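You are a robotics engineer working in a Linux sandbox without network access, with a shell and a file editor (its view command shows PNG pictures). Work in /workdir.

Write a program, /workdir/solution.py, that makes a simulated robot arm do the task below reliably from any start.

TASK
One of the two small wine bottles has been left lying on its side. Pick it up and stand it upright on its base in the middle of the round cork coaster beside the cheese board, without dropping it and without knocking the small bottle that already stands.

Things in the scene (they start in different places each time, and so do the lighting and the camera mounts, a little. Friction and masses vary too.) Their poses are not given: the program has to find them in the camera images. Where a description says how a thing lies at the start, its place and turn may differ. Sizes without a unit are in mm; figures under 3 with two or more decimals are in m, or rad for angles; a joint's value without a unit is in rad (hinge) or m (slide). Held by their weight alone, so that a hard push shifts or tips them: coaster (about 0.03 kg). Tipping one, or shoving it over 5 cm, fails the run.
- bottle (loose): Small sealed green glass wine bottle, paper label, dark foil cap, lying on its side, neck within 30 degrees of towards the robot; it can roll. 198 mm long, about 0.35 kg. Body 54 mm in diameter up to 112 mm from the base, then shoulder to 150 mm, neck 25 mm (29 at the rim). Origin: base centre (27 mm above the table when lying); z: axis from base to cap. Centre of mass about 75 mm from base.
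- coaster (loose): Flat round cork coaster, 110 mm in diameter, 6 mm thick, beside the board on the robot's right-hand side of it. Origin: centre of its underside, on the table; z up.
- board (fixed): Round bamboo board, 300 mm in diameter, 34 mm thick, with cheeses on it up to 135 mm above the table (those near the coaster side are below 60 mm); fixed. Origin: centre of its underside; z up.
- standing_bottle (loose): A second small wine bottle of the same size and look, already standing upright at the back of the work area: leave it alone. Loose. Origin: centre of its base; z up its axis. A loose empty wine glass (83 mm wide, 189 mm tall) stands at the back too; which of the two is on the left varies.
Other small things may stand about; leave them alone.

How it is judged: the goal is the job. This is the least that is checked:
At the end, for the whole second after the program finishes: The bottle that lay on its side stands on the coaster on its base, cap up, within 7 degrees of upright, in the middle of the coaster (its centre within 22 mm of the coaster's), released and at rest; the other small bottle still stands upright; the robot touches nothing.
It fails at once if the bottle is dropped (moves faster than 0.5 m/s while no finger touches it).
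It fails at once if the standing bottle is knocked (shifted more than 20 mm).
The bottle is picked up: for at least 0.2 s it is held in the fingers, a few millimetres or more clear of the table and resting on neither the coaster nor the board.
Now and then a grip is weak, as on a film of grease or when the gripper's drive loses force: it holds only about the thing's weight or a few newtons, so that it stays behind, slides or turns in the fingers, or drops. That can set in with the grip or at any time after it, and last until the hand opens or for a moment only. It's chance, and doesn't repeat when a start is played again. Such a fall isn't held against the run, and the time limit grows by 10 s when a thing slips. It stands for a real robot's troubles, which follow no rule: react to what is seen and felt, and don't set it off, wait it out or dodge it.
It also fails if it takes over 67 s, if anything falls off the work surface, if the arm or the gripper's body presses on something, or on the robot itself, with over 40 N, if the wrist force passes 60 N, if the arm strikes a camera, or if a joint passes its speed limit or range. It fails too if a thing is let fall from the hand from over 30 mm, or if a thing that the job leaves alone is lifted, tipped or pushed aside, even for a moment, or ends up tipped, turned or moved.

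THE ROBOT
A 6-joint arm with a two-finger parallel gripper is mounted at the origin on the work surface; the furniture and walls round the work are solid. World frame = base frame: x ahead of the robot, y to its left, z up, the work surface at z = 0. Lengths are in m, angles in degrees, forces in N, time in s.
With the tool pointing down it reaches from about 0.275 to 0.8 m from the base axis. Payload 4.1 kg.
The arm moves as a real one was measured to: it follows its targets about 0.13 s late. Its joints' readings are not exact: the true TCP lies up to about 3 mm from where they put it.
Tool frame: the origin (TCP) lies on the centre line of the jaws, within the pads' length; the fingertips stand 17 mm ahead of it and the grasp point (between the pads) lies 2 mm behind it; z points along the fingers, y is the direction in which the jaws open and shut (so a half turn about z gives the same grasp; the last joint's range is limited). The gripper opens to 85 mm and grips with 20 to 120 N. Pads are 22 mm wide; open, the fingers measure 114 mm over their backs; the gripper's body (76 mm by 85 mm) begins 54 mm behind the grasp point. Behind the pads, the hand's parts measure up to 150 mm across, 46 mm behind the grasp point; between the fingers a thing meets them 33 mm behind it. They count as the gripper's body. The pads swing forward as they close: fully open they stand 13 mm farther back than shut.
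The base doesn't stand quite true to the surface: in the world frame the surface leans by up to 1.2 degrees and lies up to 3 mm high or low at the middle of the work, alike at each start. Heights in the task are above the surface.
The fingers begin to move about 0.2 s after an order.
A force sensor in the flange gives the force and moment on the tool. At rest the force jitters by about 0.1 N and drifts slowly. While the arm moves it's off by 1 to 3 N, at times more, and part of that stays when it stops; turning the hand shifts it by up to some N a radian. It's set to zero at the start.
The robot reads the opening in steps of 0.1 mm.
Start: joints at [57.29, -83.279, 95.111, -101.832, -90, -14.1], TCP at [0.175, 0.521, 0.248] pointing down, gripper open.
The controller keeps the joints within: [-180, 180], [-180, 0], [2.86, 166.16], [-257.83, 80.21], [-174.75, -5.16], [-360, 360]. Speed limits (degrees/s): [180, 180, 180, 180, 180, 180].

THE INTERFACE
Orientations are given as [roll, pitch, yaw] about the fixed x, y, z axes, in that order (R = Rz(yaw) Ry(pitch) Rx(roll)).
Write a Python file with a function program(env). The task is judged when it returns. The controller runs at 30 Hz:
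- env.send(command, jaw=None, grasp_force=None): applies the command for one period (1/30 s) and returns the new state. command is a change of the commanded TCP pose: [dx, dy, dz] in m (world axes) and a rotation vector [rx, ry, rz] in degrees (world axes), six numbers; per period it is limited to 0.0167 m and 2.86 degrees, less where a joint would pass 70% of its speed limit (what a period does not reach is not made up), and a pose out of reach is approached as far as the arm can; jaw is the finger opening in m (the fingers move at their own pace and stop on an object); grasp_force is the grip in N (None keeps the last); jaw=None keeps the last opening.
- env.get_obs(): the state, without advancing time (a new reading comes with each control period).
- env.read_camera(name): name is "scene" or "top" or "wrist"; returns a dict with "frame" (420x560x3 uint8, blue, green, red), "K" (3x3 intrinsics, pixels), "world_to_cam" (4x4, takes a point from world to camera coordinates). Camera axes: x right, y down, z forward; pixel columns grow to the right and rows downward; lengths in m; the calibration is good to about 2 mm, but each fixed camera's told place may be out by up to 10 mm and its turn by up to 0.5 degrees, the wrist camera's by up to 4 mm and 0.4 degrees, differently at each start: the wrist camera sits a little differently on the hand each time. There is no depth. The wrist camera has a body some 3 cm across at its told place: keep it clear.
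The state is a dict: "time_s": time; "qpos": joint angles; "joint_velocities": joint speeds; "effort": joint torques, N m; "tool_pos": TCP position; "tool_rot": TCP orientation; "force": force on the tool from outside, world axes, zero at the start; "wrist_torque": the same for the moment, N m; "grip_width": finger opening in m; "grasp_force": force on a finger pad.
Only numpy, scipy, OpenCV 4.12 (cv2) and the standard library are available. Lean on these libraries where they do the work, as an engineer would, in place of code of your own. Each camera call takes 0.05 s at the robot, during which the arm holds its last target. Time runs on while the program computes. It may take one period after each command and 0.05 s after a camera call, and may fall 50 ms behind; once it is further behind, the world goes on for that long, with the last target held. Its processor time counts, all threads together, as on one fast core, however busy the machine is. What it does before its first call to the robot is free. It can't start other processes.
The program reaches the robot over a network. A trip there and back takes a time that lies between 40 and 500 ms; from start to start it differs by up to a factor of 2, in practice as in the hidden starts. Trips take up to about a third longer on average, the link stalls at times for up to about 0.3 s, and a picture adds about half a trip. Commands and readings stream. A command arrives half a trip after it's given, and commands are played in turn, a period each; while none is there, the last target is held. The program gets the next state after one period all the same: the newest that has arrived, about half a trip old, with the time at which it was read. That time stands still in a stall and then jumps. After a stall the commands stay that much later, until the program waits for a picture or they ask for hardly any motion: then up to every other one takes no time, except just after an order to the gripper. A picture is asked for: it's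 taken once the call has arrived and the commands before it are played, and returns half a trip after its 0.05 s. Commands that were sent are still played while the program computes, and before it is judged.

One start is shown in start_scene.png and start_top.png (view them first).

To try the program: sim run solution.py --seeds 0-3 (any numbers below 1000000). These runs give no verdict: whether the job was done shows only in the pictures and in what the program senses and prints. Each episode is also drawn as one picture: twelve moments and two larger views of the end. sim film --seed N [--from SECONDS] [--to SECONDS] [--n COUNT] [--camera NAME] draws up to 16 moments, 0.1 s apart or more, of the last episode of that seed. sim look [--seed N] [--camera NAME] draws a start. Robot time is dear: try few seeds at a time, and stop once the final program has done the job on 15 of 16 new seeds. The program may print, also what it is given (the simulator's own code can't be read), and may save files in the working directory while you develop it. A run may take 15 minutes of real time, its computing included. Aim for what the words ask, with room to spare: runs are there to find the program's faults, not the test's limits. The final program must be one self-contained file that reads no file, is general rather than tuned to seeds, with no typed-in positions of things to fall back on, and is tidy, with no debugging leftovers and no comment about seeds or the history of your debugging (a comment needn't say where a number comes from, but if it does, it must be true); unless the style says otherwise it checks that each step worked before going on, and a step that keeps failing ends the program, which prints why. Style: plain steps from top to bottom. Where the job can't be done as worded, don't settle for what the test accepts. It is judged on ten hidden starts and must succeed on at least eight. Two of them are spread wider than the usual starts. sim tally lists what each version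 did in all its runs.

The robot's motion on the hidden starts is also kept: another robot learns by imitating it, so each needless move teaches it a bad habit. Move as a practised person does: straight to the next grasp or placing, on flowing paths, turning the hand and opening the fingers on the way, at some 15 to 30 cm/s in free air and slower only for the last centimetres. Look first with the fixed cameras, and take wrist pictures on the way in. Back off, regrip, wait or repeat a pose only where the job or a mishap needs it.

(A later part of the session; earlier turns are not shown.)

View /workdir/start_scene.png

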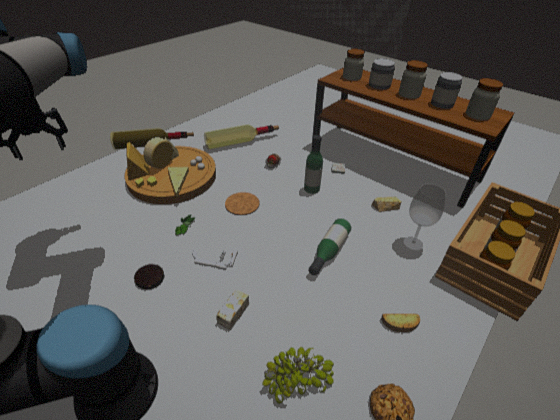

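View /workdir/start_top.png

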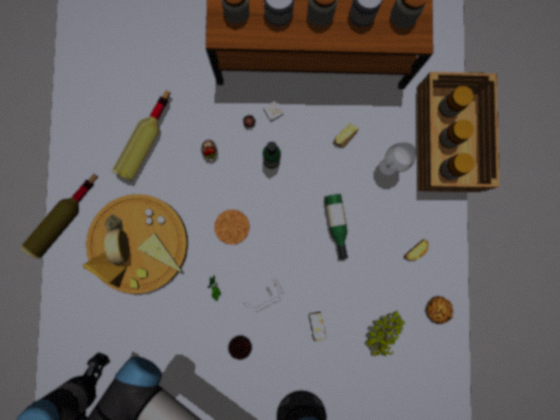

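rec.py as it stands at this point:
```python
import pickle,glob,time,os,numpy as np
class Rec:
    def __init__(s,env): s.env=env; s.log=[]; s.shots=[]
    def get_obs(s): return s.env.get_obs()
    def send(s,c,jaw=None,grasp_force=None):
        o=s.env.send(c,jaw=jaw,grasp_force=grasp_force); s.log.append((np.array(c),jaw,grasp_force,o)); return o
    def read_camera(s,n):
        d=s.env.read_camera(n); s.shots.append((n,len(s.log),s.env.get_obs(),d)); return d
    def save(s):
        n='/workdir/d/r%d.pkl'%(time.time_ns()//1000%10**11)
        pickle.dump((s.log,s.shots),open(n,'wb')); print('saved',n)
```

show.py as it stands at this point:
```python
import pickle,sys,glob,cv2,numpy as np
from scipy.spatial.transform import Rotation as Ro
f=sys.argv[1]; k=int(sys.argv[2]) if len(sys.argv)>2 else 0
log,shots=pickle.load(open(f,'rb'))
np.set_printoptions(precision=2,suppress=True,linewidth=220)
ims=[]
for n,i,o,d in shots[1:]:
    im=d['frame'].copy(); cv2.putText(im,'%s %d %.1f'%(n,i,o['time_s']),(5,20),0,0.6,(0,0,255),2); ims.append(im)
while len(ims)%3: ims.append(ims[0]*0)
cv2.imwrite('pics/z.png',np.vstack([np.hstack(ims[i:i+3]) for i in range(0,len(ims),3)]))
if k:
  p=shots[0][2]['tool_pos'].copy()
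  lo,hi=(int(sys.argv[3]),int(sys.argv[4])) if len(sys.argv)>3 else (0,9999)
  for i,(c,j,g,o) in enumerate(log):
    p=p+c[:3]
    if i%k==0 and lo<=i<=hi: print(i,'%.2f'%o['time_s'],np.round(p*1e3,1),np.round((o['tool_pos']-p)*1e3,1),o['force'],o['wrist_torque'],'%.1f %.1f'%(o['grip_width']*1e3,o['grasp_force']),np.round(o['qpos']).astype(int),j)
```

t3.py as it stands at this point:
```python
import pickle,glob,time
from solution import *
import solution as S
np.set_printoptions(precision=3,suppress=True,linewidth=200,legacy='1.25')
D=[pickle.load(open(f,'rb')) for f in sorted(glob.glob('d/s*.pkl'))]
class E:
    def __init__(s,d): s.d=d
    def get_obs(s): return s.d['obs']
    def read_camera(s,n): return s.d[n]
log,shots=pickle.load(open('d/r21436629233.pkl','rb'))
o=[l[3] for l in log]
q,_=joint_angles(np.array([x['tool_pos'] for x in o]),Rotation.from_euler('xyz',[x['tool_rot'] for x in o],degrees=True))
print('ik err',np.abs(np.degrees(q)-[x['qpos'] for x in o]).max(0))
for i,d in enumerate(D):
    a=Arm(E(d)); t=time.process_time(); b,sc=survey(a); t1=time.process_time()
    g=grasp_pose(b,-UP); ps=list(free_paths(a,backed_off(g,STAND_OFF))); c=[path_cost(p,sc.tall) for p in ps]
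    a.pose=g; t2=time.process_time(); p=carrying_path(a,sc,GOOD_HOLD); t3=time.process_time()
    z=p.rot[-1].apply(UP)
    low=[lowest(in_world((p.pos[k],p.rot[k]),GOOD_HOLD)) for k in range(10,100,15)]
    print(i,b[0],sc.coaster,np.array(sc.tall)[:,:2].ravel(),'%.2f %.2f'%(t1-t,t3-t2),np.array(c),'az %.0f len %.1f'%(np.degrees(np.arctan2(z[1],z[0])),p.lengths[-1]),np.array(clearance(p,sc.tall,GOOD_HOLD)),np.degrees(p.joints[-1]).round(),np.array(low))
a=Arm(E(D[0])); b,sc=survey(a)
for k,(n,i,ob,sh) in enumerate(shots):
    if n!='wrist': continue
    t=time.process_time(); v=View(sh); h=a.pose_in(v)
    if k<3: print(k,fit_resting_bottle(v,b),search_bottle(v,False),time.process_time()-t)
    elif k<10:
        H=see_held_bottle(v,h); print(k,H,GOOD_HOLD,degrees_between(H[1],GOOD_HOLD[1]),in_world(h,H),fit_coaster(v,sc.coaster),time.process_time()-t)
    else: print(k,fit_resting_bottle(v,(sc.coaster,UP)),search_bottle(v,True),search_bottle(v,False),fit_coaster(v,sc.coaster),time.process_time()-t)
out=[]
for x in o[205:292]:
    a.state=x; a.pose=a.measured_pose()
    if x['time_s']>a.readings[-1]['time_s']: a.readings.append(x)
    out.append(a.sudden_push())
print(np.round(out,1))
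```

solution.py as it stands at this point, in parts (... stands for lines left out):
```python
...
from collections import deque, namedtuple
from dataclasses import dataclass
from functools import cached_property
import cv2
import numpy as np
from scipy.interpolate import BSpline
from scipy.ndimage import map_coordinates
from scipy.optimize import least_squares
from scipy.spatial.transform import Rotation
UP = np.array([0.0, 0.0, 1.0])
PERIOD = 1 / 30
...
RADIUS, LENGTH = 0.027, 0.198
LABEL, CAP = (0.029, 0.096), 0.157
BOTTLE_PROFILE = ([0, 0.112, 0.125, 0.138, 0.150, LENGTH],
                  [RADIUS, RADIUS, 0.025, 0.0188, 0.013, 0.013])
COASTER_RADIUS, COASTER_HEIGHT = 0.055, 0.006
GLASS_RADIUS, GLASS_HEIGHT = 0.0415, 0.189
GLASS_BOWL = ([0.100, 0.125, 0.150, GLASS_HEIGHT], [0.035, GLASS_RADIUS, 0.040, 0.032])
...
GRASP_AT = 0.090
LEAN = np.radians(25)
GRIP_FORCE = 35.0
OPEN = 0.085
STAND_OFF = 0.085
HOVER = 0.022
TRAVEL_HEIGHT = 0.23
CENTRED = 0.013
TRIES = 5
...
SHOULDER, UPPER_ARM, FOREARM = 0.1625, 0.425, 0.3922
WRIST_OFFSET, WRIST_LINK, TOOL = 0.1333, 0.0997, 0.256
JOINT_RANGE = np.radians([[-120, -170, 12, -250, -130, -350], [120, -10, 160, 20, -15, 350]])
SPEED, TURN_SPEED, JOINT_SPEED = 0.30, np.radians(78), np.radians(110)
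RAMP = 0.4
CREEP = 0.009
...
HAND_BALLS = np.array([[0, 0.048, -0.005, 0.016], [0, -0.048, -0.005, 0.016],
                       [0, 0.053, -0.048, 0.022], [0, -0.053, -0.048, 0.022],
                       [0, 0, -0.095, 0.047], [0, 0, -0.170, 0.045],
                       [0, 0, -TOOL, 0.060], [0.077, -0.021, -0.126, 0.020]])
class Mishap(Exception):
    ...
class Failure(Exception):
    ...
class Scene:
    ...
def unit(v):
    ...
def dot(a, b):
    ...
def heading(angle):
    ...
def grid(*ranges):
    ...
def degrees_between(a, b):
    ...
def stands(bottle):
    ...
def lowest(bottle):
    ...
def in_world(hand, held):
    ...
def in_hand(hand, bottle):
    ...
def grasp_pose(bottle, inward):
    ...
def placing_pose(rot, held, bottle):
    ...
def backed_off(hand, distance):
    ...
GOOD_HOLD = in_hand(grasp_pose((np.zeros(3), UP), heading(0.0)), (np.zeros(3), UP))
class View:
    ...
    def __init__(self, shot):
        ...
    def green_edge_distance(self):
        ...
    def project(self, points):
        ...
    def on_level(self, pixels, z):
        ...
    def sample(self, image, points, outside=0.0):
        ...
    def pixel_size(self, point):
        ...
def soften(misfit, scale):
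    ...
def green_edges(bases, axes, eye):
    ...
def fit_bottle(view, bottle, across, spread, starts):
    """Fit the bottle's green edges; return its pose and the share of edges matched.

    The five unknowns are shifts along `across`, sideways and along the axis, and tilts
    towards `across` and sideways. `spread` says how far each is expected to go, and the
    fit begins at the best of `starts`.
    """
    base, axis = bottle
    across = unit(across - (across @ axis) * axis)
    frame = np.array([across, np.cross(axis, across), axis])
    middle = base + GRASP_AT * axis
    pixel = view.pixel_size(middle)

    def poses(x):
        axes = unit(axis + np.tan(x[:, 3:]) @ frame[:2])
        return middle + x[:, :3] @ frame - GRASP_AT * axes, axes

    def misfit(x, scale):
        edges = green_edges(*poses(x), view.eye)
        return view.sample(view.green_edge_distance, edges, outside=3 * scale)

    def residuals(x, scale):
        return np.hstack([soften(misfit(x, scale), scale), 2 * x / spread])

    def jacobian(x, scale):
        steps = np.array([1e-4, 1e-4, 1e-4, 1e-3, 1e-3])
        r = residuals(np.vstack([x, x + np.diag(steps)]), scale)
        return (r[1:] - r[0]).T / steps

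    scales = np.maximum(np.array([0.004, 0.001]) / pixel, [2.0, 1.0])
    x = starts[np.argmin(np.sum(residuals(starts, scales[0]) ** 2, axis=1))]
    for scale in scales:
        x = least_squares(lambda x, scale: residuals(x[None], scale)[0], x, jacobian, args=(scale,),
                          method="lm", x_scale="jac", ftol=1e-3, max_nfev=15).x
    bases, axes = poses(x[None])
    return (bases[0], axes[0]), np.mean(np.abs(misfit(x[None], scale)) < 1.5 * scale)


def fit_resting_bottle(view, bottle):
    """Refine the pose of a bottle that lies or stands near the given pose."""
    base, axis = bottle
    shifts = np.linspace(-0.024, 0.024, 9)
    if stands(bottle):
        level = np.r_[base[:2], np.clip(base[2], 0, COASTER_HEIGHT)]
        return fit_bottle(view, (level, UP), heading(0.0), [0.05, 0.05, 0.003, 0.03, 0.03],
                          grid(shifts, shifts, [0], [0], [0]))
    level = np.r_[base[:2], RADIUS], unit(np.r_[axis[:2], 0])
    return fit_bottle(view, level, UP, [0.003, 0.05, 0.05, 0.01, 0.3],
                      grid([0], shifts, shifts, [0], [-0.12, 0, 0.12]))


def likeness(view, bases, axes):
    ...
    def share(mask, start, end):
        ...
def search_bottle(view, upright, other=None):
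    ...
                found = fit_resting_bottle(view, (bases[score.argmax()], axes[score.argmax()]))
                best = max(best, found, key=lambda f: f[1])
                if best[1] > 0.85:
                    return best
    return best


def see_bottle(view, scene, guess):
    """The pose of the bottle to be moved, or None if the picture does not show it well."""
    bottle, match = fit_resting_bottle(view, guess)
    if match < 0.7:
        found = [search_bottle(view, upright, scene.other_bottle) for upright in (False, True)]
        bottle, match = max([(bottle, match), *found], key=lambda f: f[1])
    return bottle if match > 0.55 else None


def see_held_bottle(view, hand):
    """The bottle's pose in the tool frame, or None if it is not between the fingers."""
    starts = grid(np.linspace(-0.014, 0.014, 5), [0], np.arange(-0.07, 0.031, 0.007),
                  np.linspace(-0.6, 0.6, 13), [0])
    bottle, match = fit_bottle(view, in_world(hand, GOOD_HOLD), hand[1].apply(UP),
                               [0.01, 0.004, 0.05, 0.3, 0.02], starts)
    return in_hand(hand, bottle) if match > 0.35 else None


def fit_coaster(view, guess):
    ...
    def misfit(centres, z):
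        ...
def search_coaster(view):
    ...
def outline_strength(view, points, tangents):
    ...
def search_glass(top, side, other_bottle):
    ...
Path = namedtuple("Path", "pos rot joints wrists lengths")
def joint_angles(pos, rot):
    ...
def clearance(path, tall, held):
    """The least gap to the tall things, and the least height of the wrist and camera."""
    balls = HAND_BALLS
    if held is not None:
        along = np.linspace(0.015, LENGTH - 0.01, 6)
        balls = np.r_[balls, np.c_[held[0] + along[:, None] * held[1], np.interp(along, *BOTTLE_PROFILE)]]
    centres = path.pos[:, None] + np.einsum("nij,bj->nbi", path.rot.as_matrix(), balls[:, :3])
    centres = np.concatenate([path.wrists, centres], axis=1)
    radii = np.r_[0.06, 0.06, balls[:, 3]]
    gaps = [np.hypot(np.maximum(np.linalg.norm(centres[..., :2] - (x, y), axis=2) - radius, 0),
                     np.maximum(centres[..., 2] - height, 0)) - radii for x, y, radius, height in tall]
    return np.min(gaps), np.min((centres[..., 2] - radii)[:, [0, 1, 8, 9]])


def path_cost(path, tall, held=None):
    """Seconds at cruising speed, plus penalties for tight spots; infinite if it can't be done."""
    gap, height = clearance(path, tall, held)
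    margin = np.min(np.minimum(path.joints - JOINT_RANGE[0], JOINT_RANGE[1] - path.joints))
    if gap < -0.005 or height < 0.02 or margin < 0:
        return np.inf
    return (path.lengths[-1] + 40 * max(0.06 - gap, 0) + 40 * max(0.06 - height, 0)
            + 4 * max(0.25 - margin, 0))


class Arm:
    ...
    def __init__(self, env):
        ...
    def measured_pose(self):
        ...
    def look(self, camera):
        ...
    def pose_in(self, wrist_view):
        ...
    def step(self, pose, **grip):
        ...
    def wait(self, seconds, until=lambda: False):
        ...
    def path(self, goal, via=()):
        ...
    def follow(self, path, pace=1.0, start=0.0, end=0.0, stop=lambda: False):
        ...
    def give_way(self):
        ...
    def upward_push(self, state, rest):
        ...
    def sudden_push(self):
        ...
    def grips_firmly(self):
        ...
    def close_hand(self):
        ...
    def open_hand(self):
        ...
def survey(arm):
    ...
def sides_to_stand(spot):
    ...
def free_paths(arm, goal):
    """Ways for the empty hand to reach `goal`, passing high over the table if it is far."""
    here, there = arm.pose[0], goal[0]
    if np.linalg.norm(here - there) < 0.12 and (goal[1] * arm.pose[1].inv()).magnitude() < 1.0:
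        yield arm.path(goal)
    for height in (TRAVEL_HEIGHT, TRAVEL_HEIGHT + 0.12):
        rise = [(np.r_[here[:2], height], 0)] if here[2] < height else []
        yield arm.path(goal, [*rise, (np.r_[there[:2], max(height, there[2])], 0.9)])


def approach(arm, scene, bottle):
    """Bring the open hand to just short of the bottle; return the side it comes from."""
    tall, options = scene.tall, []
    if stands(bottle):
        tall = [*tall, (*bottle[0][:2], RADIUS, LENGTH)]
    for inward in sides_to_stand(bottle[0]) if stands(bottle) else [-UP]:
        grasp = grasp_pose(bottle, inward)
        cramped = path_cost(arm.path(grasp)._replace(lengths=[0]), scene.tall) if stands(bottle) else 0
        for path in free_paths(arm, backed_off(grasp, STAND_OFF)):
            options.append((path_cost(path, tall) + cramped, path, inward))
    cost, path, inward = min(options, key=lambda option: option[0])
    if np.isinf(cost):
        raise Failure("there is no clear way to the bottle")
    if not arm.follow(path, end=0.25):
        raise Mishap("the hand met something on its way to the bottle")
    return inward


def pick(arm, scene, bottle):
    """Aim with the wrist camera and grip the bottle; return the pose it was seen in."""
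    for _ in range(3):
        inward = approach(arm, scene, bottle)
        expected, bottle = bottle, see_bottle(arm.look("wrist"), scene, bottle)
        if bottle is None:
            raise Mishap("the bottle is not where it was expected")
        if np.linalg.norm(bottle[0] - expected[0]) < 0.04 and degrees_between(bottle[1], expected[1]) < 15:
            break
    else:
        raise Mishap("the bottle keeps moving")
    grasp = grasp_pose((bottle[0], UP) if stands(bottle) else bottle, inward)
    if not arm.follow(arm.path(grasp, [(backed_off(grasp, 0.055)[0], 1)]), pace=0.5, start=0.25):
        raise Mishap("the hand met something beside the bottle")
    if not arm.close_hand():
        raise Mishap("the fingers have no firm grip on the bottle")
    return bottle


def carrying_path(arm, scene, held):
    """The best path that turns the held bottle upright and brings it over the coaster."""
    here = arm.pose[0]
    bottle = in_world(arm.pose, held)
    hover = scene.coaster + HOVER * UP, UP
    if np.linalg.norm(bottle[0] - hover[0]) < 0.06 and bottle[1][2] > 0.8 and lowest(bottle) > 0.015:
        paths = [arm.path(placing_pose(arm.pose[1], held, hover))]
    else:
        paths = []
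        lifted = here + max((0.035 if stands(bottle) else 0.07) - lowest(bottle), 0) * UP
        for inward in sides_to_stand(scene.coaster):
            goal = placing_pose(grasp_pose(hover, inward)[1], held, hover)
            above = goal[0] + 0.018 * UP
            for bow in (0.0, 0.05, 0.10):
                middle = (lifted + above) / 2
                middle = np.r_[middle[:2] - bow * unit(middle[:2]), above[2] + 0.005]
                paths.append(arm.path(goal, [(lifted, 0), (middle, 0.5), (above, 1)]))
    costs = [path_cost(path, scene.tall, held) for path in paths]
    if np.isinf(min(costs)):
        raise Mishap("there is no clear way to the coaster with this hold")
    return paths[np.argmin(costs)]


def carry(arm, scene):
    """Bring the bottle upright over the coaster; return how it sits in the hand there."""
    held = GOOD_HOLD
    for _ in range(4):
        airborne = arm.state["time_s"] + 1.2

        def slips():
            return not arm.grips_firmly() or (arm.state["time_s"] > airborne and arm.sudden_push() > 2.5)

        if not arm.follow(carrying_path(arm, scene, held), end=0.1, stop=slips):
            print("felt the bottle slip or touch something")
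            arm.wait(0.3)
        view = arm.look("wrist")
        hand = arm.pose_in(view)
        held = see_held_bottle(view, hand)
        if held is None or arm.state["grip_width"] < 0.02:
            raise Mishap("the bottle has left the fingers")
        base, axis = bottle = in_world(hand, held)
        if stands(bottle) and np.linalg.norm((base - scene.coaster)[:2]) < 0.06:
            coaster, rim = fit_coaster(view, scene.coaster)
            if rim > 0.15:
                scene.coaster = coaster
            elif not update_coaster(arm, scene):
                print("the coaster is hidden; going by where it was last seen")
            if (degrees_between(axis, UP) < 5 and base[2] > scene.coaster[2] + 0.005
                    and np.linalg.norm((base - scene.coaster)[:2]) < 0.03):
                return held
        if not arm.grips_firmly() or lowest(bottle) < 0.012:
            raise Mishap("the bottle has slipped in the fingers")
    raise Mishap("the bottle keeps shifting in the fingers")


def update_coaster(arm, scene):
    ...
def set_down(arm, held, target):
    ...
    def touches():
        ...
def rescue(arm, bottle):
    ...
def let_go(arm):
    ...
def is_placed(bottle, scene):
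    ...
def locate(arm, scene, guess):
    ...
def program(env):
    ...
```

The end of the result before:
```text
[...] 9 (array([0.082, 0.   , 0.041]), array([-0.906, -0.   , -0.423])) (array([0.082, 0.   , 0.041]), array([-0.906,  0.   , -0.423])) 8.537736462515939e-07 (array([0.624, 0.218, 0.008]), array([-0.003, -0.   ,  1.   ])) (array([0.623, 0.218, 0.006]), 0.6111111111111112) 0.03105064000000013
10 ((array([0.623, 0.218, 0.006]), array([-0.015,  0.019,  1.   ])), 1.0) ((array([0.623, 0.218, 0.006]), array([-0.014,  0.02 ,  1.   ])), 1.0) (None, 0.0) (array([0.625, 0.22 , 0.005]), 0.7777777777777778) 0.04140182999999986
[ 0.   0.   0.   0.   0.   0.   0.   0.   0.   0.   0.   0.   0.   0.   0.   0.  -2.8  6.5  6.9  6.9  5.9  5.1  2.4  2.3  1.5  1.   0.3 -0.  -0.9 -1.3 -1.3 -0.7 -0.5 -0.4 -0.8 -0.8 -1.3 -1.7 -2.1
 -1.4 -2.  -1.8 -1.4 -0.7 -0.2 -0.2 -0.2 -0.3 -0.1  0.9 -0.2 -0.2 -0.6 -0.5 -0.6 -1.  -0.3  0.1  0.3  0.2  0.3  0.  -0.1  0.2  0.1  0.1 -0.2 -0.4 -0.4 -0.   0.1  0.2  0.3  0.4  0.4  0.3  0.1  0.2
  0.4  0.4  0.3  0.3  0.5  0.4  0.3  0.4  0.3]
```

```bash
cd /workdir; python - <<'E'
s=open('solution.py').read()
def R(a,b):
    global s
    assert s.count(a)==1,a
    s=s.replace(a,b)
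R("    x = starts[np.argmin(np.sum(residuals(starts, scales[0]) ** 2, axis=1))]\n",
  "    # Rounded, because the solver stalls on a start that is nearly, but not exactly, zero.\n    x = starts[np.argmin(np.sum(residuals(starts, scales[0]) ** 2, axis=1))].round(6)\n")
R('"""The least gap to the tall things, and the least height of the wrist and camera."""','"""The gaps to the tall things along a path, and the least height of wrist and camera."""')
R("return np.min(gaps), np.min(","return np.min(gaps, axis=(0, 2)), np.min(")
R("    gap, height = clearance(path, tall, held)","    gaps, height = clearance(path, tall, held)")
R("if gap < -0.005","if gaps.min() < -0.005")
R("""    return (path.lengths[-1] + 40 * max(0.06 - gap, 0) + 40 * max(0.06 - height, 0)
            + 4 * max(0.25 - margin, 0))""","""    tight = np.maximum(0.065 - gaps, 0)
    return (path.lengths[-1] + 25 * tight.max() + 60 * tight.mean() + 40 * max(0.06 - height, 0)
            + 4 * max(0.25 - margin, 0))""")
R("""        lifted = here + max((0.035 if stands(bottle) else 0.07) - lowest(bottle), 0) * UP
""","""        if stands(bottle):
            lifted = arm.pose[0] + max(0.035 - lowest(bottle), 0) * UP
        else:
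            lifted = backed_off(arm.pose, max(0.075 - lowest(bottle), 0))[0]
""")
R("    here = arm.pose[0]\n    bottle = in_world","    bottle = in_world")
open('solution.py','w').write(s)
E
sed -i 's/np.array(clearance(p,sc.tall,GOOD_HOLD))/clearance(p,sc.tall,GOOD_HOLD)[0][::20]/' t3.py; OMP_NUM_THREADS=1 python t3.py | cut -c1-330
cat > dev.py <<'E'
import sys; sys.path.insert(0,'/workdir')
import numpy as np, solution as S
from rec import Rec
np.set_printoptions(precision=4,suppress=True,linewidth=200,legacy='1.25')
def trace(env,name,fmt):
    f=getattr(S,name)
    def g(*a,**k):
        r=f(*a,**k); print('  %.2f #%d'%(env.get_obs()['time_s'],len(env.log)),name,fmt(r)); return r
    setattr(S,name,g)
def instrument(env):
    trace(env,'survey',lambda r:(r[0],r[1].coaster,np.array(r[1].tall)[:,:2].ravel()))
    trace(env,'see_bottle',lambda r:r)
    trace(env,'see_held_bottle',lambda r:r and ((r[0]-S.GOOD_HOLD[0])*1e3,round(S.degrees_between(r[1],S.GOOD_HOLD[1]),1)))
    trace(env,'set_down',lambda r:(r,env.get_obs()['tool_pos']))
    trace(env,'pick',lambda r:'')
    trace(env,'carry',lambda r:'')
def program(env):
    env=Rec(env); instrument(env)
    try: S.program(env)
    finally: env.save()
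E
sim run dev.py --seeds 1-4
```

```text
ik err [0.154 0.077 0.133 0.103 0.107 0.187]
0 [ 0.648 -0.239  0.027] [0.628 0.215 0.006] [ 0.784 -0.251  0.779  0.064] 0.18 0.02 [2.761 3.19 ] az 56 len 2.0 [0.097 0.127 0.134 0.081 0.081] [ -13.  -57.  121. -191.  -32.  131.] [0.034 0.061 0.059 0.05  0.043 0.039]
1 [ 0.555 -0.208  0.027] [0.564 0.244 0.006] [ 0.757 -0.243  0.792  0.112] 0.18 0.02 [2.603 3.043] az 61 len 2.1 [0.166 0.193 0.231 0.171 0.15 ] [ -12.  -62.  130. -190.  -30.  126.] [0.034 0.061 0.06  0.051 0.043 0.038]
2 [ 0.673 -0.231  0.027] [0.45  0.189 0.006] [ 0.774  0.143  0.749 -0.252] 0.18 0.03 [2.827 3.253] az 83 len 1.8 [0.025 0.074 0.161 0.213 0.219] [ -24.  -81.  131. -108.  -30.   54.] [0.034 0.06  0.058 0.05  0.043 0.039]
3 [0.674 0.039 0.027] [0.513 0.159 0.006] [ 0.8    0.158  0.74  -0.267] 0.17 0.03 [2.422 2.873] az 77 len 2.1 [0.134 0.156 0.159 0.181 0.195] [ -25.  -75.  126. -116.  -28.   62.] [0.035 0.066 0.065 0.054 0.044 0.038]
4 [ 0.622 -0.1    0.027] [0.566 0.131 0.006] [ 0.788  0.088  0.773 -0.237] 0.18 0.03 [2.364 2.818] az 73 len 1.7 [0.149 0.18  0.188 0.155 0.139] [ -26.  -70.  121. -122.  -26.   70.] [0.034 0.06  0.058 0.05  0.043 0.039]
5 [ 0.658 -0.172  0.027] [0.482 0.198 0.006] [ 0.707 -0.247  0.802  0.123] 0.16 0.03 [2.583 3.022] az 82 len 1.6 [0.049 0.098 0.173 0.19  0.202] [ -22.  -77.  128. -113.  -28.   60.] [0.034 0.059 0.057 0.049 0.043 0.039]
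6 [ 0.619 -0.142  0.027] [0.636 0.232 0.006] [ 0.779 -0.258  0.759  0.177] 0.16 0.02 [2.631 3.07 ] az 5 len 2.4 [0.155 0.197 0.149 0.09  0.068] [  11.  -53.  123. -224.  -95. -178.] [0.037 0.072 0.074 0.059 0.044 0.038]
7 [ 0.67  -0.084  0.027] [0.5   0.211 0.006] [ 0.772  0.067  0.767 -0.283] 0.17 0.02 [2.369 2.821] az 83 len 1.6 [0.13  0.134 0.139 0.159 0.183] [ -19.  -75.  125. -117.  -28.   63.] [0.034 0.059 0.057 0.049 0.043 0.039]
8 [ 0.636 -0.048  0.027] [0.538 0.152 0.006] [ 0.791  0.12   0.736 -0.285] 0.18 0.02 [2.376 2.83 ] az 76 len 1.8 [0.187 0.2   0.188 0.177 0.165] [ -25.  -73.  123. -119.  -27.   66.] [0.035 0.062 0.061 0.051 0.043 0.038]
9 [ 0.594 -0.275  0.027] [0.552 0.156 0.006] [ 0.815  0.154  0.725 -0.246] 0.18 0.02 [2.743 3.171] az 76 len 1.6 [0.075 0.096 0.141 0.163 0.183] [ -24.  -71.  122. -121.  -27.   68.] [0.034 0.059 0.056 0.049 0.043 0.039]
10 [ 0.601 -0.18   0.027] [0.64  0.266 0.006] [ 0.763 -0.256  0.758  0.114] 0.14 0.02 [2.765 3.195] az 8 len 2.4 [0.137 0.176 0.134 0.095 0.097] [  14.  -52.  120. -222.  -95. -177.] [0.036 0.071 0.073 0.058 0.044 0.038]
11 [ 0.518 -0.147  0.027] [0.476 0.17  0.006] [ 0.748  0.123  0.728 -0.262] 0.15 0.02 [2.289 2.743] az 80 len 1.6 [0.186 0.222 0.232 0.199 0.182] [ -26.  -79.  130. -111.  -29.   57.] [0.034 0.058 0.056 0.049 0.043 0.039]
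12 [0.575 0.046 0.027] [0.449 0.191 0.006] [ 0.749 -0.251  0.744  0.104] 0.14 0.02 [1.968 2.452] az 83 len 1.7 [0.124 0.151 0.166 0.186 0.184] [ -24.  -81.  131. -108.  -30.   54.] [0.034 0.061 0.059 0.05  0.043 0.039]
13 [0.711 0.001 0.027] [0.504 0.161 0.006] [ 0.761 -0.298  0.786  0.127] 0.15 0.02 [2.311 2.769] az 78 len 1.7 [0.085 0.104 0.124 0.148 0.168] [ -25.  -76.  127. -115.  -28.   61.] [0.034 0.061 0.059 0.05  0.043 0.039]
14 [ 0.597 -0.034  0.027] [0.53  0.262 0.006] [ 0.745  0.152  0.755 -0.228] 0.16 0.02 [2.471 2.919] az 11 len 2.2 [0.175 0.196 0.167 0.166 0.176] [  15.  -58.  137. -234.  -93. -179.] [0.036 0.068 0.069 0.056 0.044 0.038]
15 [ 0.604 -0.051  0.027] [0.511 0.139 0.006] [ 0.808  0.117  0.738 -0.293] 0.16 0.02 [2.155 2.614] az 75 len 1.5 [0.209 0.22  0.21  0.205 0.208] [ -28.  -76.  127. -115.  -28.   61.] [0.034 0.059 0.057 0.049 0.043 0.039]
1 ((array([ 0.644, -0.234,  0.027]), array([-0.9  ,  0.436, -0.003])), 1.0) ((array([ 0.644, -0.234,  0.027]), array([-0.9  ,  0.436, -0.003])), 1.0) 0.023703149999999784
2 ((array([ 0.644, -0.234,  0.027]), array([-0.9  ,  0.436, -0.004])), 1.0) ((array([ 0.644, -0.234,  0.027]), array([-0.9  ,  0.436, -0.003])), 1.0) 0.020056489999999982
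3 (array([0.083, 0.   , 0.038]), array([-0.914,  0.004, -0.406])) (array([0.082, 0.   , 0.041]), array([-0.906,  0.   , -0.423])) 1.0872012762935774 (array([ 0.643, -0.234,  0.03 ]), array([-0.901,  0.433, -0.019])) (array([0.628, 0.215, 0.006]), 0.0) 0.018075799999999642
4 (array([0.083, 0.   , 0.039]), array([-0.917,  0.011, -0.398])) (array([0.082, 0.   , 0.041]), array([-0.906,  0.   , -0.423])) 1.6699840077263028 (array([ 0.644, -0.235,  0.03 ]), array([-0.904,  0.426, -0.028])) (array([0.628, 0.215, 0.006]), 0.0) 0.01879206
5 (array([0.083, 0.001, 0.039]), array([-0.914,  0.007, -0.406])) (array([0.082, 0.   , 0.041]), array([-0.906,  0.   , -0.423])) 1.1101736098940662 (array([0.622, 0.215, 0.034]), array([0.008, 0.025, 1.   ])) (array([0.623, 0.218, 0.005]), 0.4166666666666667) 0.029540400000000133
6 (array([0.083, 0.001, 0.039]), array([-0.915,  0.008, -0.404])) (array([0.082, 0.   , 0.041]), array([-0.906,  0.   , -0.423])) 1.25809135545896 (array([0.622, 0.217, 0.03 ]), array([0.01, 0.02, 1.  ])) (array([0.623, 0.218, 0.005]), 0.4444444444444444) 0.030257619999999985
9 (array([0.084, 0.   , 0.038]), array([-0.921,  0.011, -0.39 ])) (array([0.082, 0.   , 0.041]), array([-0.906,  0.   , -0.423])) 2.1134265174805824 (array([0.621, 0.216, 0.008]), array([0.015, 0.032, 0.999])) (array([0.623, 0.218, 0.006]), 0.6111111111111112) 0.029447820000000124
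10 ((array([0.623, 0.218, 0.006]), array([-0.015,  0.019,  1.   ])), 1.0) ((array([0.623, 0.218, 0.006]), array([-0.014,  0.02 ,  1.   ])), 1.0) (None, 0.0) (array([0.625, 0.22 , 0.005]), 0.7777777777777778) 0.035486939999999745
[ 0.   0.   0.   0.   0.   0.   0.   0.   0.   0.   0.   0.   0.   0.   0.   0.  -2.8  6.5  6.9  6.9  5.9  5.1  2.4  2.3  1.5  1.   0.3 -0.  -0.9 -1.3 -1.3 -0.7 -0.5 -0.4 -0.8 -0.8 -1.3 -1.7 -2.1
 -1.4 -2.  -1.8 -1.4 -0.7 -0.2 -0.2 -0.2 -0.3 -0.1  0.9 -0.2 -0.2 -0.6 -0.5 -0.6 -1.  -0.3  0.1  0.3  0.2  0.3  0.  -0.1  0.2  0.1  0.1 -0.2 -0.4 -0.4 -0.   0.1  0.2  0.3  0.4  0.4  0.3  0.1  0.2
  0.4  0.4  0.3  0.3  0.5  0.4  0.3  0.4  0.3]
seed 1: ran (11.1 s, 0.19 s of it while the program computed)
  peaks (forces smoothed over 0.04 s; joint_speed as a share of its limit): {'wrist_N': 16.58, 'joint_speed': 0.4}
  printed:
      0.69 #0 survey ((array([0.6736, 0.039 , 0.0266]), array([-0.7936, -0.6084, -0.0001])), array([0.5125, 0.159 , 0.006 ]), array([ 0.8004,  0.1577,  0.7404, -0.2673]))
      3.67 #83 see_bottle (array([0.6777, 0.0315, 0.0239]), array([-0.7873, -0.6166,  0.0004]))
      4.97 #122 pick 
      7.62 #196 see_held_bottle (array([ 1.5653, -1.6853, -2.1765]), 0.7)
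      7.62 #196 carry 
      8.39 #219 set_down (True, array([0.5201, 0.1498, 0.0978]))
      9.76 #254 see_bottle (array([0.5234, 0.1521, 0.0051]), array([-0.0157,  0.0034,  0.9999]))
    done: the bottle stands 2 mm from the middle of the coaster
    saved /workdir/d/r21794077023.pkl
seed 2: ran (11.47 s, 0.19 s of it while the program computed)
  peaks (forces smoothed over 0.04 s; joint_speed as a share of its limit): {'wrist_N': 12.05, 'joint_speed': 0.58}
  printed:
      0.73 #0 survey ((array([ 0.5555, -0.2076,  0.0266]), array([-0.9592,  0.2829, -0.    ])), array([0.5637, 0.2446, 0.006 ]), array([ 0.7575, -0.2432,  0.7925,  0.1118]))
      3.88 #88 see_bottle (array([ 0.5474, -0.2065,  0.0225]), array([-0.9606,  0.278 , -0.0037]))
      5.18 #127 pick 
      7.83 #200 see_held_bottle (array([ 0.9884, -0.0285, -2.9038]), 0.1)
      7.83 #200 carry 
      8.63 #224 set_down (True, array([0.5556, 0.2465, 0.0977]))
      10.11 #260 see_bottle (array([0.5554, 0.2468, 0.0053]), array([-0.0085,  0.0177,  0.9998]))
    done: the bottle stands 3 mm from the middle of the coaster
    saved /workdir/d/r21794855933.pkl
seed 3: ran (11.52 s, 0.19 s of it while the program computed)
  peaks (forces smoothed over 0.04 s; joint_speed as a share of its limit): {'wrist_N': 32.11, 'joint_speed': 0.43}
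  printed:
      0.79 #0 survey ((array([ 0.6732, -0.2317,  0.0266]), array([-0.9618,  0.2739,  0.0001])), array([0.4502, 0.1891, 0.006 ]), array([ 0.7744,  0.1431,  0.7494, -0.2519]))
      4.20 #95 see_bottle (array([ 0.673 , -0.2173,  0.0281]), array([-0.9659,  0.2588, -0.0024]))
      5.46 #133 pick 
      7.90 #198 see_held_bottle (array([ 0.9571,  0.1071, -2.334 ]), 0.2)
      7.90 #198 carry 
      8.77 #224 set_down (True, array([0.4501, 0.1986, 0.0945]))
      10.17 #259 see_bottle (array([0.4508, 0.2005, 0.0024]), array([-0.0169,  0.009 ,  0.9998]))
    done: the bottle stands 4 mm from the middle of the coaster
    saved /workdir/d/r21794298896.pkl
seed 4: ran (11.07 s, 0.21 s of it while the program computed)
  peaks (forces smoothed over 0.04 s; joint_speed as a share of its limit): {'wrist_N': 12.45, 'joint_speed': 0.48}
  printed:
      0.72 #0 survey ((array([ 0.6219, -0.1003,  0.0266]), array([-0.9457,  0.3251,  0.0001])), array([0.5655, 0.131 , 0.006 ]), array([ 0.7881,  0.0875,  0.7731, -0.2375]))
      3.63 #81 see_bottle (array([ 0.6346, -0.1011,  0.0225]), array([-0.9538,  0.3003, -0.0026]))
      5.14 #126 pick 
      7.57 #189 see_held_bottle (array([ 0.814 , -0.3379, -2.3298]), 1.0)
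      7.57 #189 carry 
      8.36 #213 set_down (True, array([0.5749, 0.1315, 0.0945]))
      9.73 #248 see_bottle (array([0.5756, 0.1347, 0.0024]), array([-0.0165,  0.0102,  0.9998]))
    done: the bottle stands 4 mm from the middle of the coaster
    saved /workdir/d/r21792797599.pkl
seed 1 drawn, picture: /workdir/pics/film_21_1.png
seed 2 drawn, picture: /workdir/pics/film_21_2.png
seed 3 drawn, picture: /workdir/pics/film_21_3.png
seed 4 drawn, picture: /workdir/pics/film_21_4.png
4 run
```

View /workdir/pics/film_21_3.png

```bash
cd /workdir; python show.py d/r21794298896.pkl 2 95 240
```

View /workdir/pics/z.png

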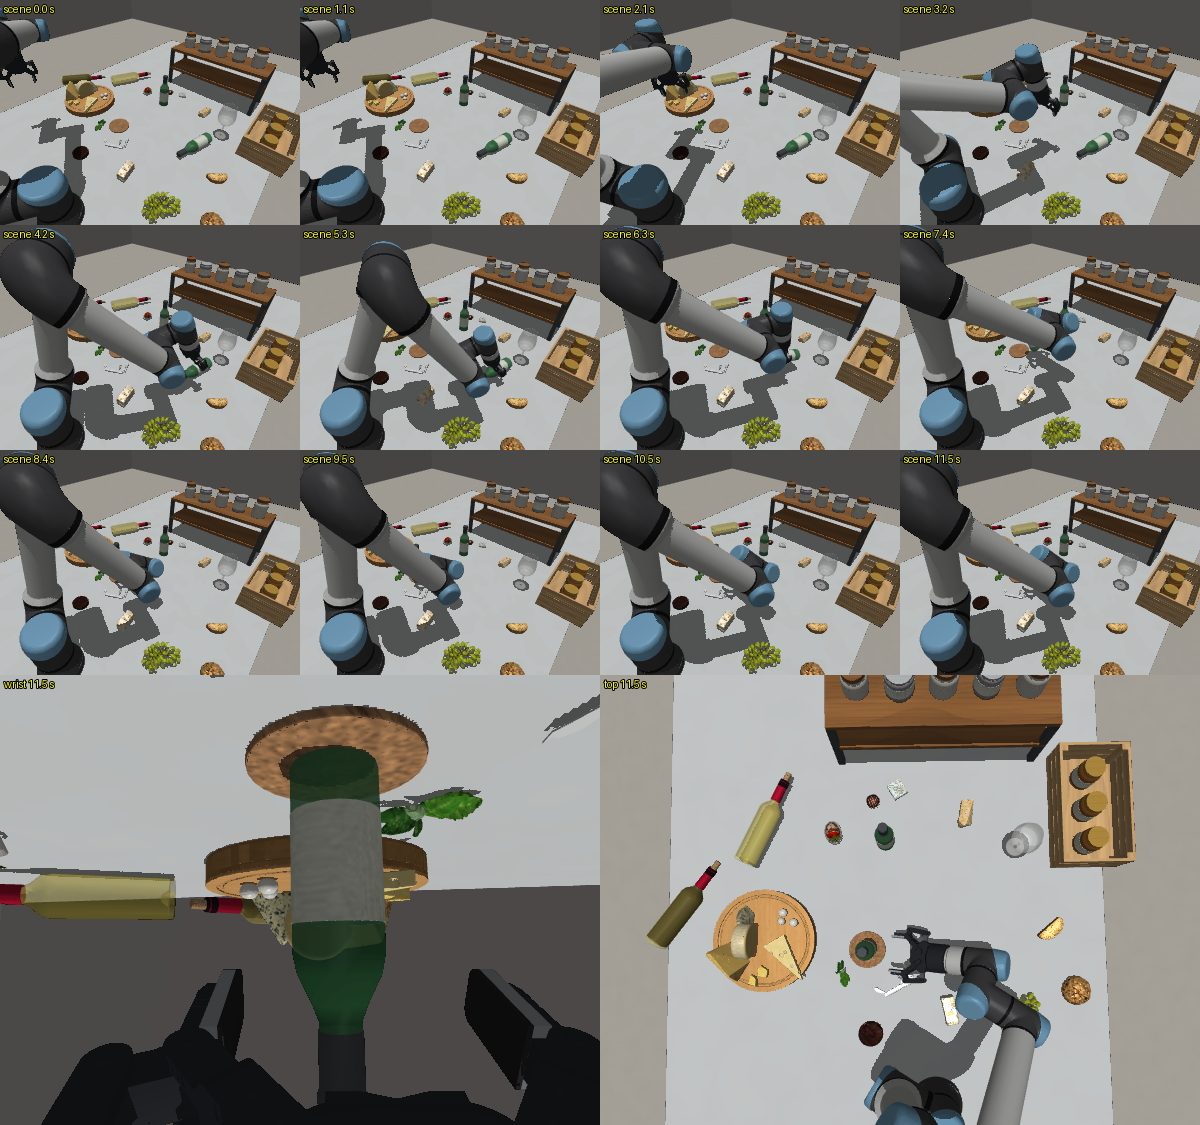

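```text
96 4.27 [ 553.4 -195.1  100.7] [-2.8 -1.4  6.5] [ 0.78 -1.49 -0.58] [ 0.18  0.68 -0.03] 85.4 0.0 [ -37  -78  123 -159  -81  -19] None
98 4.33 [ 557.1 -193.3   92.4] [-6.4 -3.4 14.3] [-0.72 -2.15 -0.43] [ 0.17  0.67 -0.04] 85.4 0.0 [ -37  -78  123 -159  -81  -19] None
100 4.39 [ 561.  -192.1   83.5] [-9.8 -4.5 22.4] [-1.51 -2.7   0.89] [ 0.14  0.68 -0.06] 85.4 0.0 [ -37  -78  123 -159  -81  -19] None
102 4.46 [ 565.  -191.5   74.6] [-12.3  -4.3  28.1] [-1.81 -2.41  1.62] [ 0.13  0.67 -0.05] 85.4 0.0 [ -37  -77  123 -160  -81  -19] None
104 4.53 [ 569.  -191.3   65.7] [-13.5  -3.1  30.9] [-0.48 -1.64  1.  ] [ 0.16  0.66 -0.03] 85.4 0.0 [ -36  -76  123 -161  -81  -19] None
106 4.58 [ 573.  -191.5   56.8] [-14.5  -1.7  32.9] [-0.11 -1.79  1.48] [ 0.17  0.66 -0.02] 85.4 0.0 [ -36  -75  123 -162  -81  -19] None
108 4.66 [ 577. -192.   48.] [-14.3  -0.2  32.1] [ 0.12 -1.79  0.61] [ 0.18  0.67 -0.02] 85.4 0.0 [ -36  -73  123 -163  -82  -19] None
110 4.73 [ 580.8 -192.7   39.6] [-13.6   1.1  30.6] [ 0.08 -1.22 -0.76] [ 0.18  0.67 -0.02] 85.4 0.0 [ -35  -72  123 -165  -82  -18] None
112 4.79 [ 583.4 -193.3   33.8] [-12.8   1.7  28.6] [ 0.41 -1.99 -0.2 ] [ 0.17  0.66 -0.02] 85.4 0.0 [ -35  -70  123 -166  -82  -18] None
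114 4.87 [ 584.6 -193.6   31.2] [-9.5  1.7 21.3] [-0.37 -0.31 -0.8 ] [ 0.18  0.67 -0.02] 85.4 0.0 [ -35  -69  122 -167  -82  -18] None
116 4.93 [ 584.9 -193.7   30.6] [-6.1  1.2 13.5] [ 0.21 -1.58 -1.62] [ 0.17  0.67 -0.02] 85.4 0.0 [ -35  -67  122 -168  -82  -18] 0.0
118 5.00 [ 584.9 -193.7   30.6] [-3.2  0.7  6.8] [ 0.08 -2.36 -1.51] [ 0.17  0.67 -0.03] 85.4 0.0 [ -34  -66  122 -169  -82  -18] None
120 5.06 [ 584.9 -193.7   30.6] [-1.6  0.4  3.1] [ 0.92 -2.18 -0.44] [ 0.17  0.67 -0.02] 85.4 0.0 [ -34  -66  121 -170  -82  -18] None
122 5.13 [ 584.9 -193.7   30.6] [-0.6  0.2  0.9] [ 0.57 -2.17 -0.53] [ 0.17  0.67 -0.03] 85.4 0.0 [ -34  -65  121 -170  -82  -18] None
124 5.19 [ 584.9 -193.7   30.6] [-0.3  0.1  0.3] [ 0.07 -1.47 -0.25] [ 0.17  0.68 -0.03] 85.4 0.0 [ -34  -65  121 -170  -82  -18] None
126 5.26 [ 584.9 -193.7   30.6] [-0.1  0.   0.1] [-0.04 -1.55 -0.45] [ 0.17  0.67 -0.02] 81.0 0.0 [ -34  -65  121 -170  -82  -18] None
128 5.33 [ 584.9 -193.7   30.6] [-0.  0.  0.] [ 0.05 -1.27 -0.48] [ 0.17  0.68 -0.03] 72.1 0.0 [ -34  -65  121 -170  -82  -18] None
130 5.39 [ 584.9 -193.7   30.6] [-0.  0.  0.] [-0.4  -1.41 -0.5 ] [ 0.17  0.69 -0.02] 62.8 0.0 [ -34  -65  121 -170  -82  -18] None
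132 5.46 [ 584.9 -193.7   30.6] [ 0.  -0.1  0.1] [ 0.48 -2.03  4.74] [0.09 0.24 0.02] 53.7 36.8 [ -34  -65  121 -170  -82  -18] None
134 5.53 [ 583.8 -193.3   33. ] [ 1.2 -0.4 -2.2] [-0.7  -1.68  2.14] [ 0.08  0.68 -0.06] 53.7 36.5 [ -34  -65  121 -170  -82  -18] None
136 5.59 [ 582.1 -192.7   36.6] [ 2.8 -1.  -5.8] [-1.1  -1.55  2.22] [ 0.08  0.68 -0.06] 53.7 36.5 [ -34  -65  121 -170  -82  -18] None
138 5.67 [ 578.8 -191.1   43.6] [  6.   -2.6 -12.7] [ 0.53 -2.05 -2.06] [ 0.16  0.78 -0.04] 53.7 37.2 [ -34  -65  121 -170  -82  -18] None
140 5.72 [ 574.1 -187.9   53.3] [ 10.1  -5.6 -21.9] [ 0.41 -1.12 -3.32] [ 0.29  1.14 -0.03] 53.7 37.3 [ -34  -65  121 -170  -82  -18] None
142 5.80 [ 568. -182.   65.] [ 14.4 -10.8 -30.6] [ 0.63 -2.51 -5.61] [ 0.28  1.14 -0.04] 53.7 37.4 [ -34  -66  121 -169  -82  -18] None
144 5.87 [ 560.8 -172.5   77.8] [ 19.  -19.1 -38.1] [ 0.75 -1.2  -5.53] [ 0.24  1.13 -0.05] 53.7 37.4 [ -34  -67  122 -169  -82  -18] None
146 5.93 [ 553.6 -159.8   89.5] [ 22.4 -29.2 -41.9] [ 0.87 -1.43 -4.22] [ 0.19  1.11 -0.07] 53.7 37.4 [ -35  -68  122 -167  -82  -17] None
148 5.99 [ 547.  -145.8   99. ] [ 24.5 -39.4 -42.4] [-1.17 -2.18 -5.15] [ 0.14  1.11 -0.09] 53.7 37.4 [ -34  -70  122 -165  -82  -17] None
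150 6.06 [ 541.2 -130.9  106.5] [ 24.2 -47.2 -38.4] [-1.51 -4.58 -3.21] [ 0.09  1.07 -0.1 ] 53.7 37.4 [ -34  -72  122 -161  -82  -15] None
152 6.12 [ 536.  -115.6  112.5] [ 22.8 -52.3 -32.6] [ 0.03 -5.22 -4.71] [ 0.07  1.   -0.08] 53.7 37.4 [ -34  -75  122 -157  -82  -13] None
154 6.18 [ 531.2 -100.1  117.3] [ 21.9 -57.  -27.9] [ 1.02 -4.57 -3.29] [ 0.04  0.92 -0.06] 53.7 37.4 [ -33  -77  121 -152  -81  -11] None
156 6.26 [526.8 -84.4 121.1] [ 19.4 -57.1 -21.6] [-1.04  0.52 -3.23] [-0.02  0.85 -0.05] 53.7 37.4 [ -33  -79  121 -147  -81   -8] None
158 6.32 [522.5 -68.6 124.5] [ 18.7 -60.  -18.5] [-1.48 -1.72 -4.79] [-0.08  0.76 -0.03] 53.7 37.4 [ -32  -80  120 -142  -80   -5] None
160 6.40 [518.2 -52.8 127.6] [ 16.6 -56.8 -14.3] [ 1.02 -0.64 -5.99] [-0.21  0.67 -0.03] 53.7 37.4 [ -31  -81  118 -136  -79    0] None
162 6.46 [513.9 -36.9 130.3] [ 16.7 -59.  -13.1] [ 1.02 -3.43 -3.7 ] [-0.3   0.57 -0.03] 53.7 37.4 [ -31  -82  118 -132  -78    3] None
164 6.53 [509.6 -21.  132.7] [ 16.6 -59.2 -11.6] [-2.42 -2.69 -5.04] [-0.42  0.49 -0.04] 53.7 37.4 [ -30  -82  117 -128  -77    6] None
166 6.59 [505.2  -5.1 134.7] [ 16.4 -59.3 -10.3] [ 0.68 -2.14 -1.98] [-0.54  0.4  -0.03] 53.7 37.4 [ -29  -83  116 -124  -75    9] None
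168 6.67 [500.9  10.9 136.5] [ 15.8 -57.4  -8.6] [ 0.72 -0.6  -4.71] [-0.69  0.33 -0.04] 53.7 37.4 [ -29  -83  115 -120  -73   13] None
170 6.72 [496.5  26.8 137.8] [ 16.3 -59.5  -7.7] [ 0.94 -1.49 -5.27] [-0.8   0.28 -0.03] 53.7 37.4 [ -28  -83  115 -117  -71   15] None
172 6.79 [492.2  42.8 138.9] [ 16.3 -59.5  -6.4] [ 0.64 -1.98 -6.3 ] [-0.92  0.22 -0.02] 53.7 37.4 [ -28  -83  114 -114  -69   18] None
174 6.86 [487.8  58.8 139.6] [ 16.2 -59.5  -5.2] [-0.22 -0.87 -6.  ] [-1.05  0.17 -0.03] 53.7 37.4 [ -28  -83  114 -111  -67   21] None
176 6.92 [483.5  74.7 140. ] [ 16.2 -59.5  -3.9] [ 0.3  -2.57 -4.6 ] [-1.18  0.14 -0.03] 53.7 37.4 [ -27  -83  114 -109  -65   24] None
178 6.99 [479.1  90.7 140. ] [ 16.1 -59.5  -2.6] [ 1.66 -2.74 -6.51] [-1.31  0.1  -0.03] 53.7 37.4 [ -27  -83  114 -107  -62   26] None
180 7.06 [474.7 106.7 139.7] [ 16.1 -59.5  -1.3] [ 0.64 -2.85 -3.95] [-1.43  0.06 -0.03] 53.7 37.4 [ -27  -83  115 -105  -60   29] None
182 7.12 [470.4 122.6 139. ] [ 16.1 -59.5  -0.1] [ 1.06 -2.34 -7.38] [-1.56  0.06 -0.03] 53.7 37.4 [ -27  -83  116 -104  -57   32] None
184 7.18 [466.  138.6 138.1] [ 16.7 -61.4   1.2] [-1.02 -2.34 -5.14] [-1.64  0.04 -0.03] 53.7 37.4 [ -26  -83  116 -103  -54   34] None
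186 7.26 [461.7 154.5 136.6] [ 16.1 -59.4   2.6] [-0.6  -2.62 -6.05] [-1.78  0.05 -0.03] 53.7 37.5 [ -26  -83  118 -102  -51   37] None
188 7.32 [457.7 169.1 134.6] [ 16.3 -60.    4.3] [-1.52 -3.06 -4.41] [-1.87  0.06 -0.04] 53.7 37.5 [ -26  -83  119 -101  -49   39] None
190 7.32 [454.4 181.1 132. ] [ 19.6 -72.    6.9] [-1.52 -3.06 -4.41] [-1.87  0.06 -0.04] 53.7 37.5 [ -26  -83  119 -101  -49   39] None
192 7.46 [451.9 190.4 128.8] [ 13.  -47.4   8.1] [-0.79 -1.19 -4.92] [-1.98  0.08 -0.03] 53.7 37.5 [ -25  -83  122 -101  -42   44] None
194 7.53 [450.2 196.7 124.9] [ 11.  -41.5  10.8] [ 0.43 -2.64 -5.91] [-2.16  0.16  0.03] 53.7 37.5 [ -24  -83  124 -102  -40   46] None
196 7.59 [449.5 199.3 120.7] [  9.2 -33.4  13.8] [-0.93 -2.1  -4.73] [-2.15  0.13 -0.06] 53.7 37.5 [ -24  -83  125 -103  -37   48] None
198 7.93 [449.5 199.4 118.8] [-0.2 -0.7  1.1] [-1.53 -1.5  -4.6 ] [-2.37  0.27  0.01] 53.7 37.5 [ -23  -81  131 -108  -30   54] None
200 8.01 [449.6 199.2 115.6] [-0.4  0.   3.7] [-1.48 -1.87 -5.2 ] [-2.33  0.27 -0.01] 53.7 37.5 [ -23  -80  131 -109  -30   54] None
202 8.07 [449.8 198.9 110.7] [-0.6  0.5  8.4] [-1.22 -1.84 -4.76] [-2.33  0.27 -0.  ] 53.7 37.5 [ -23  -80  131 -109  -30   55] None
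204 8.13 [450.  198.7 105.7] [-0.7  0.7 13. ] [-1.89 -2.62 -4.28] [-2.27  0.28 -0.  ] 53.7 37.5 [ -23  -80  131 -109  -30   55] None
206 8.20 [450.1 198.6 100.8] [-0.6  0.7 16.2] [-1.95 -2.38 -4.64] [-2.22  0.26 -0.01] 53.7 37.5 [ -23  -80  131 -109  -30   54] None
208 8.27 [450.1 198.5  97. ] [-0.5  0.5 16.4] [-1.43 -1.33 -3.69] [-2.28  0.26 -0.02] 53.7 37.5 [ -23  -80  131 -110  -30   54] None
210 8.34 [450.1 198.5  96. ] [-0.3  0.3 12.4] [-1.55 -2.54 -4.23] [-2.31  0.27 -0.02] 53.7 37.5 [ -23  -79  131 -110  -30   54] None
212 8.40 [450.1 198.5  95.4] [-0.2  0.1  8.8] [-1.63 -3.48 -4.37] [-2.36  0.26 -0.03] 53.7 37.5 [ -23  -78  131 -111  -30   54] None
214 8.47 [450.1 198.5  94.8] [-0.2  0.   5.2] [-1.32 -1.66 -5.35] [-2.43  0.29 -0.02] 53.7 37.5 [ -23  -78  132 -112  -30   54] None
216 8.54 [450.1 198.5  94.2] [-0.2  0.   2.9] [-1.21 -1.93 -5.63] [-2.4   0.27 -0.01] 53.7 37.5 [ -23  -77  132 -112  -30   54] None
218 8.59 [450.1 198.5  93.6] [-0.2  0.   2.6] [-0.78 -1.26 -5.54] [-2.36  0.27 -0.02] 53.7 37.5 [ -23  -77  132 -113  -30   54] None
220 8.67 [450.1 198.5  93. ] [-0.2 -0.   2.2] [-1.27 -1.3  -4.74] [-2.34  0.26 -0.02] 53.7 37.5 [ -23  -77  132 -113  -30   54] None
222 8.73 [450.1 198.5  92.4] [-0.1  0.   2.2] [-5.29 -0.98  4.59] [-0.08  0.56  0.83] 53.7 38.0 [ -23  -77  132 -113  -30   54] None
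224 8.81 [450.  198.6  94.6] [ 0.2  0.1 -0.2] [-9.42 -2.14 17.47] [2.77 0.91 1.85] 53.7 38.6 [ -23  -77  132 -113  -30   54] 0.085
226 8.86 [450.  198.6  94.6] [ 0.4  0.2 -0.4] [-12.33  -2.44  25.43] [4.63 1.17 2.53] 53.7 39.0 [ -23  -77  132 -113  -30   54] None
228 8.93 [450.  198.6  94.6] [ 0.5  0.3 -0.4] [-12.06  -2.25  25.05] [4.45 1.12 2.45] 53.7 39.0 [ -23  -77  132 -113  -30   54] None
230 9.00 [450.  198.6  94.6] [ 0.2  0.2 -0.1] [-3.72 -1.96  6.52] [0.33 0.37 0.7 ] 53.7 38.1 [ -23  -77  132 -113  -30   54] None
232 9.07 [450.  198.6  94.6] [0.1 0.  0. ] [-1.52 -0.79  0.46] [-1.01  0.08  0.05] 53.7 37.8 [ -23  -77  132 -113  -30   54] None
234 9.14 [450.  198.6  94.6] [0. 0. 0.] [-1.53 -1.71 -1.61] [-1.5   0.19  0.  ] 58.3 0.0 [ -23  -77  132 -113  -30   54] None
236 9.20 [450.  198.6  94.6] [ 0. -0.  0.] [-1.52 -1.54 -1.96] [-1.5   0.19 -0.  ] 66.7 0.0 [ -23  -77  132 -113  -30   54] None
238 9.27 [449.9 198.   94.8] [ 0.1  0.5 -0.2] [-1.72 -1.31 -1.41] [-1.49  0.19 -0.  ] 75.8 0.0 [ -23  -77  132 -113  -30   54] None
240 9.33 [449.7 195.4  96.1] [ 0.3  3.1 -1.5] [-1.62 -1.65 -1.19] [-1.49  0.18 -0.01] 84.1 0.0 [ -23  -77  132 -113  -30   54] None
```

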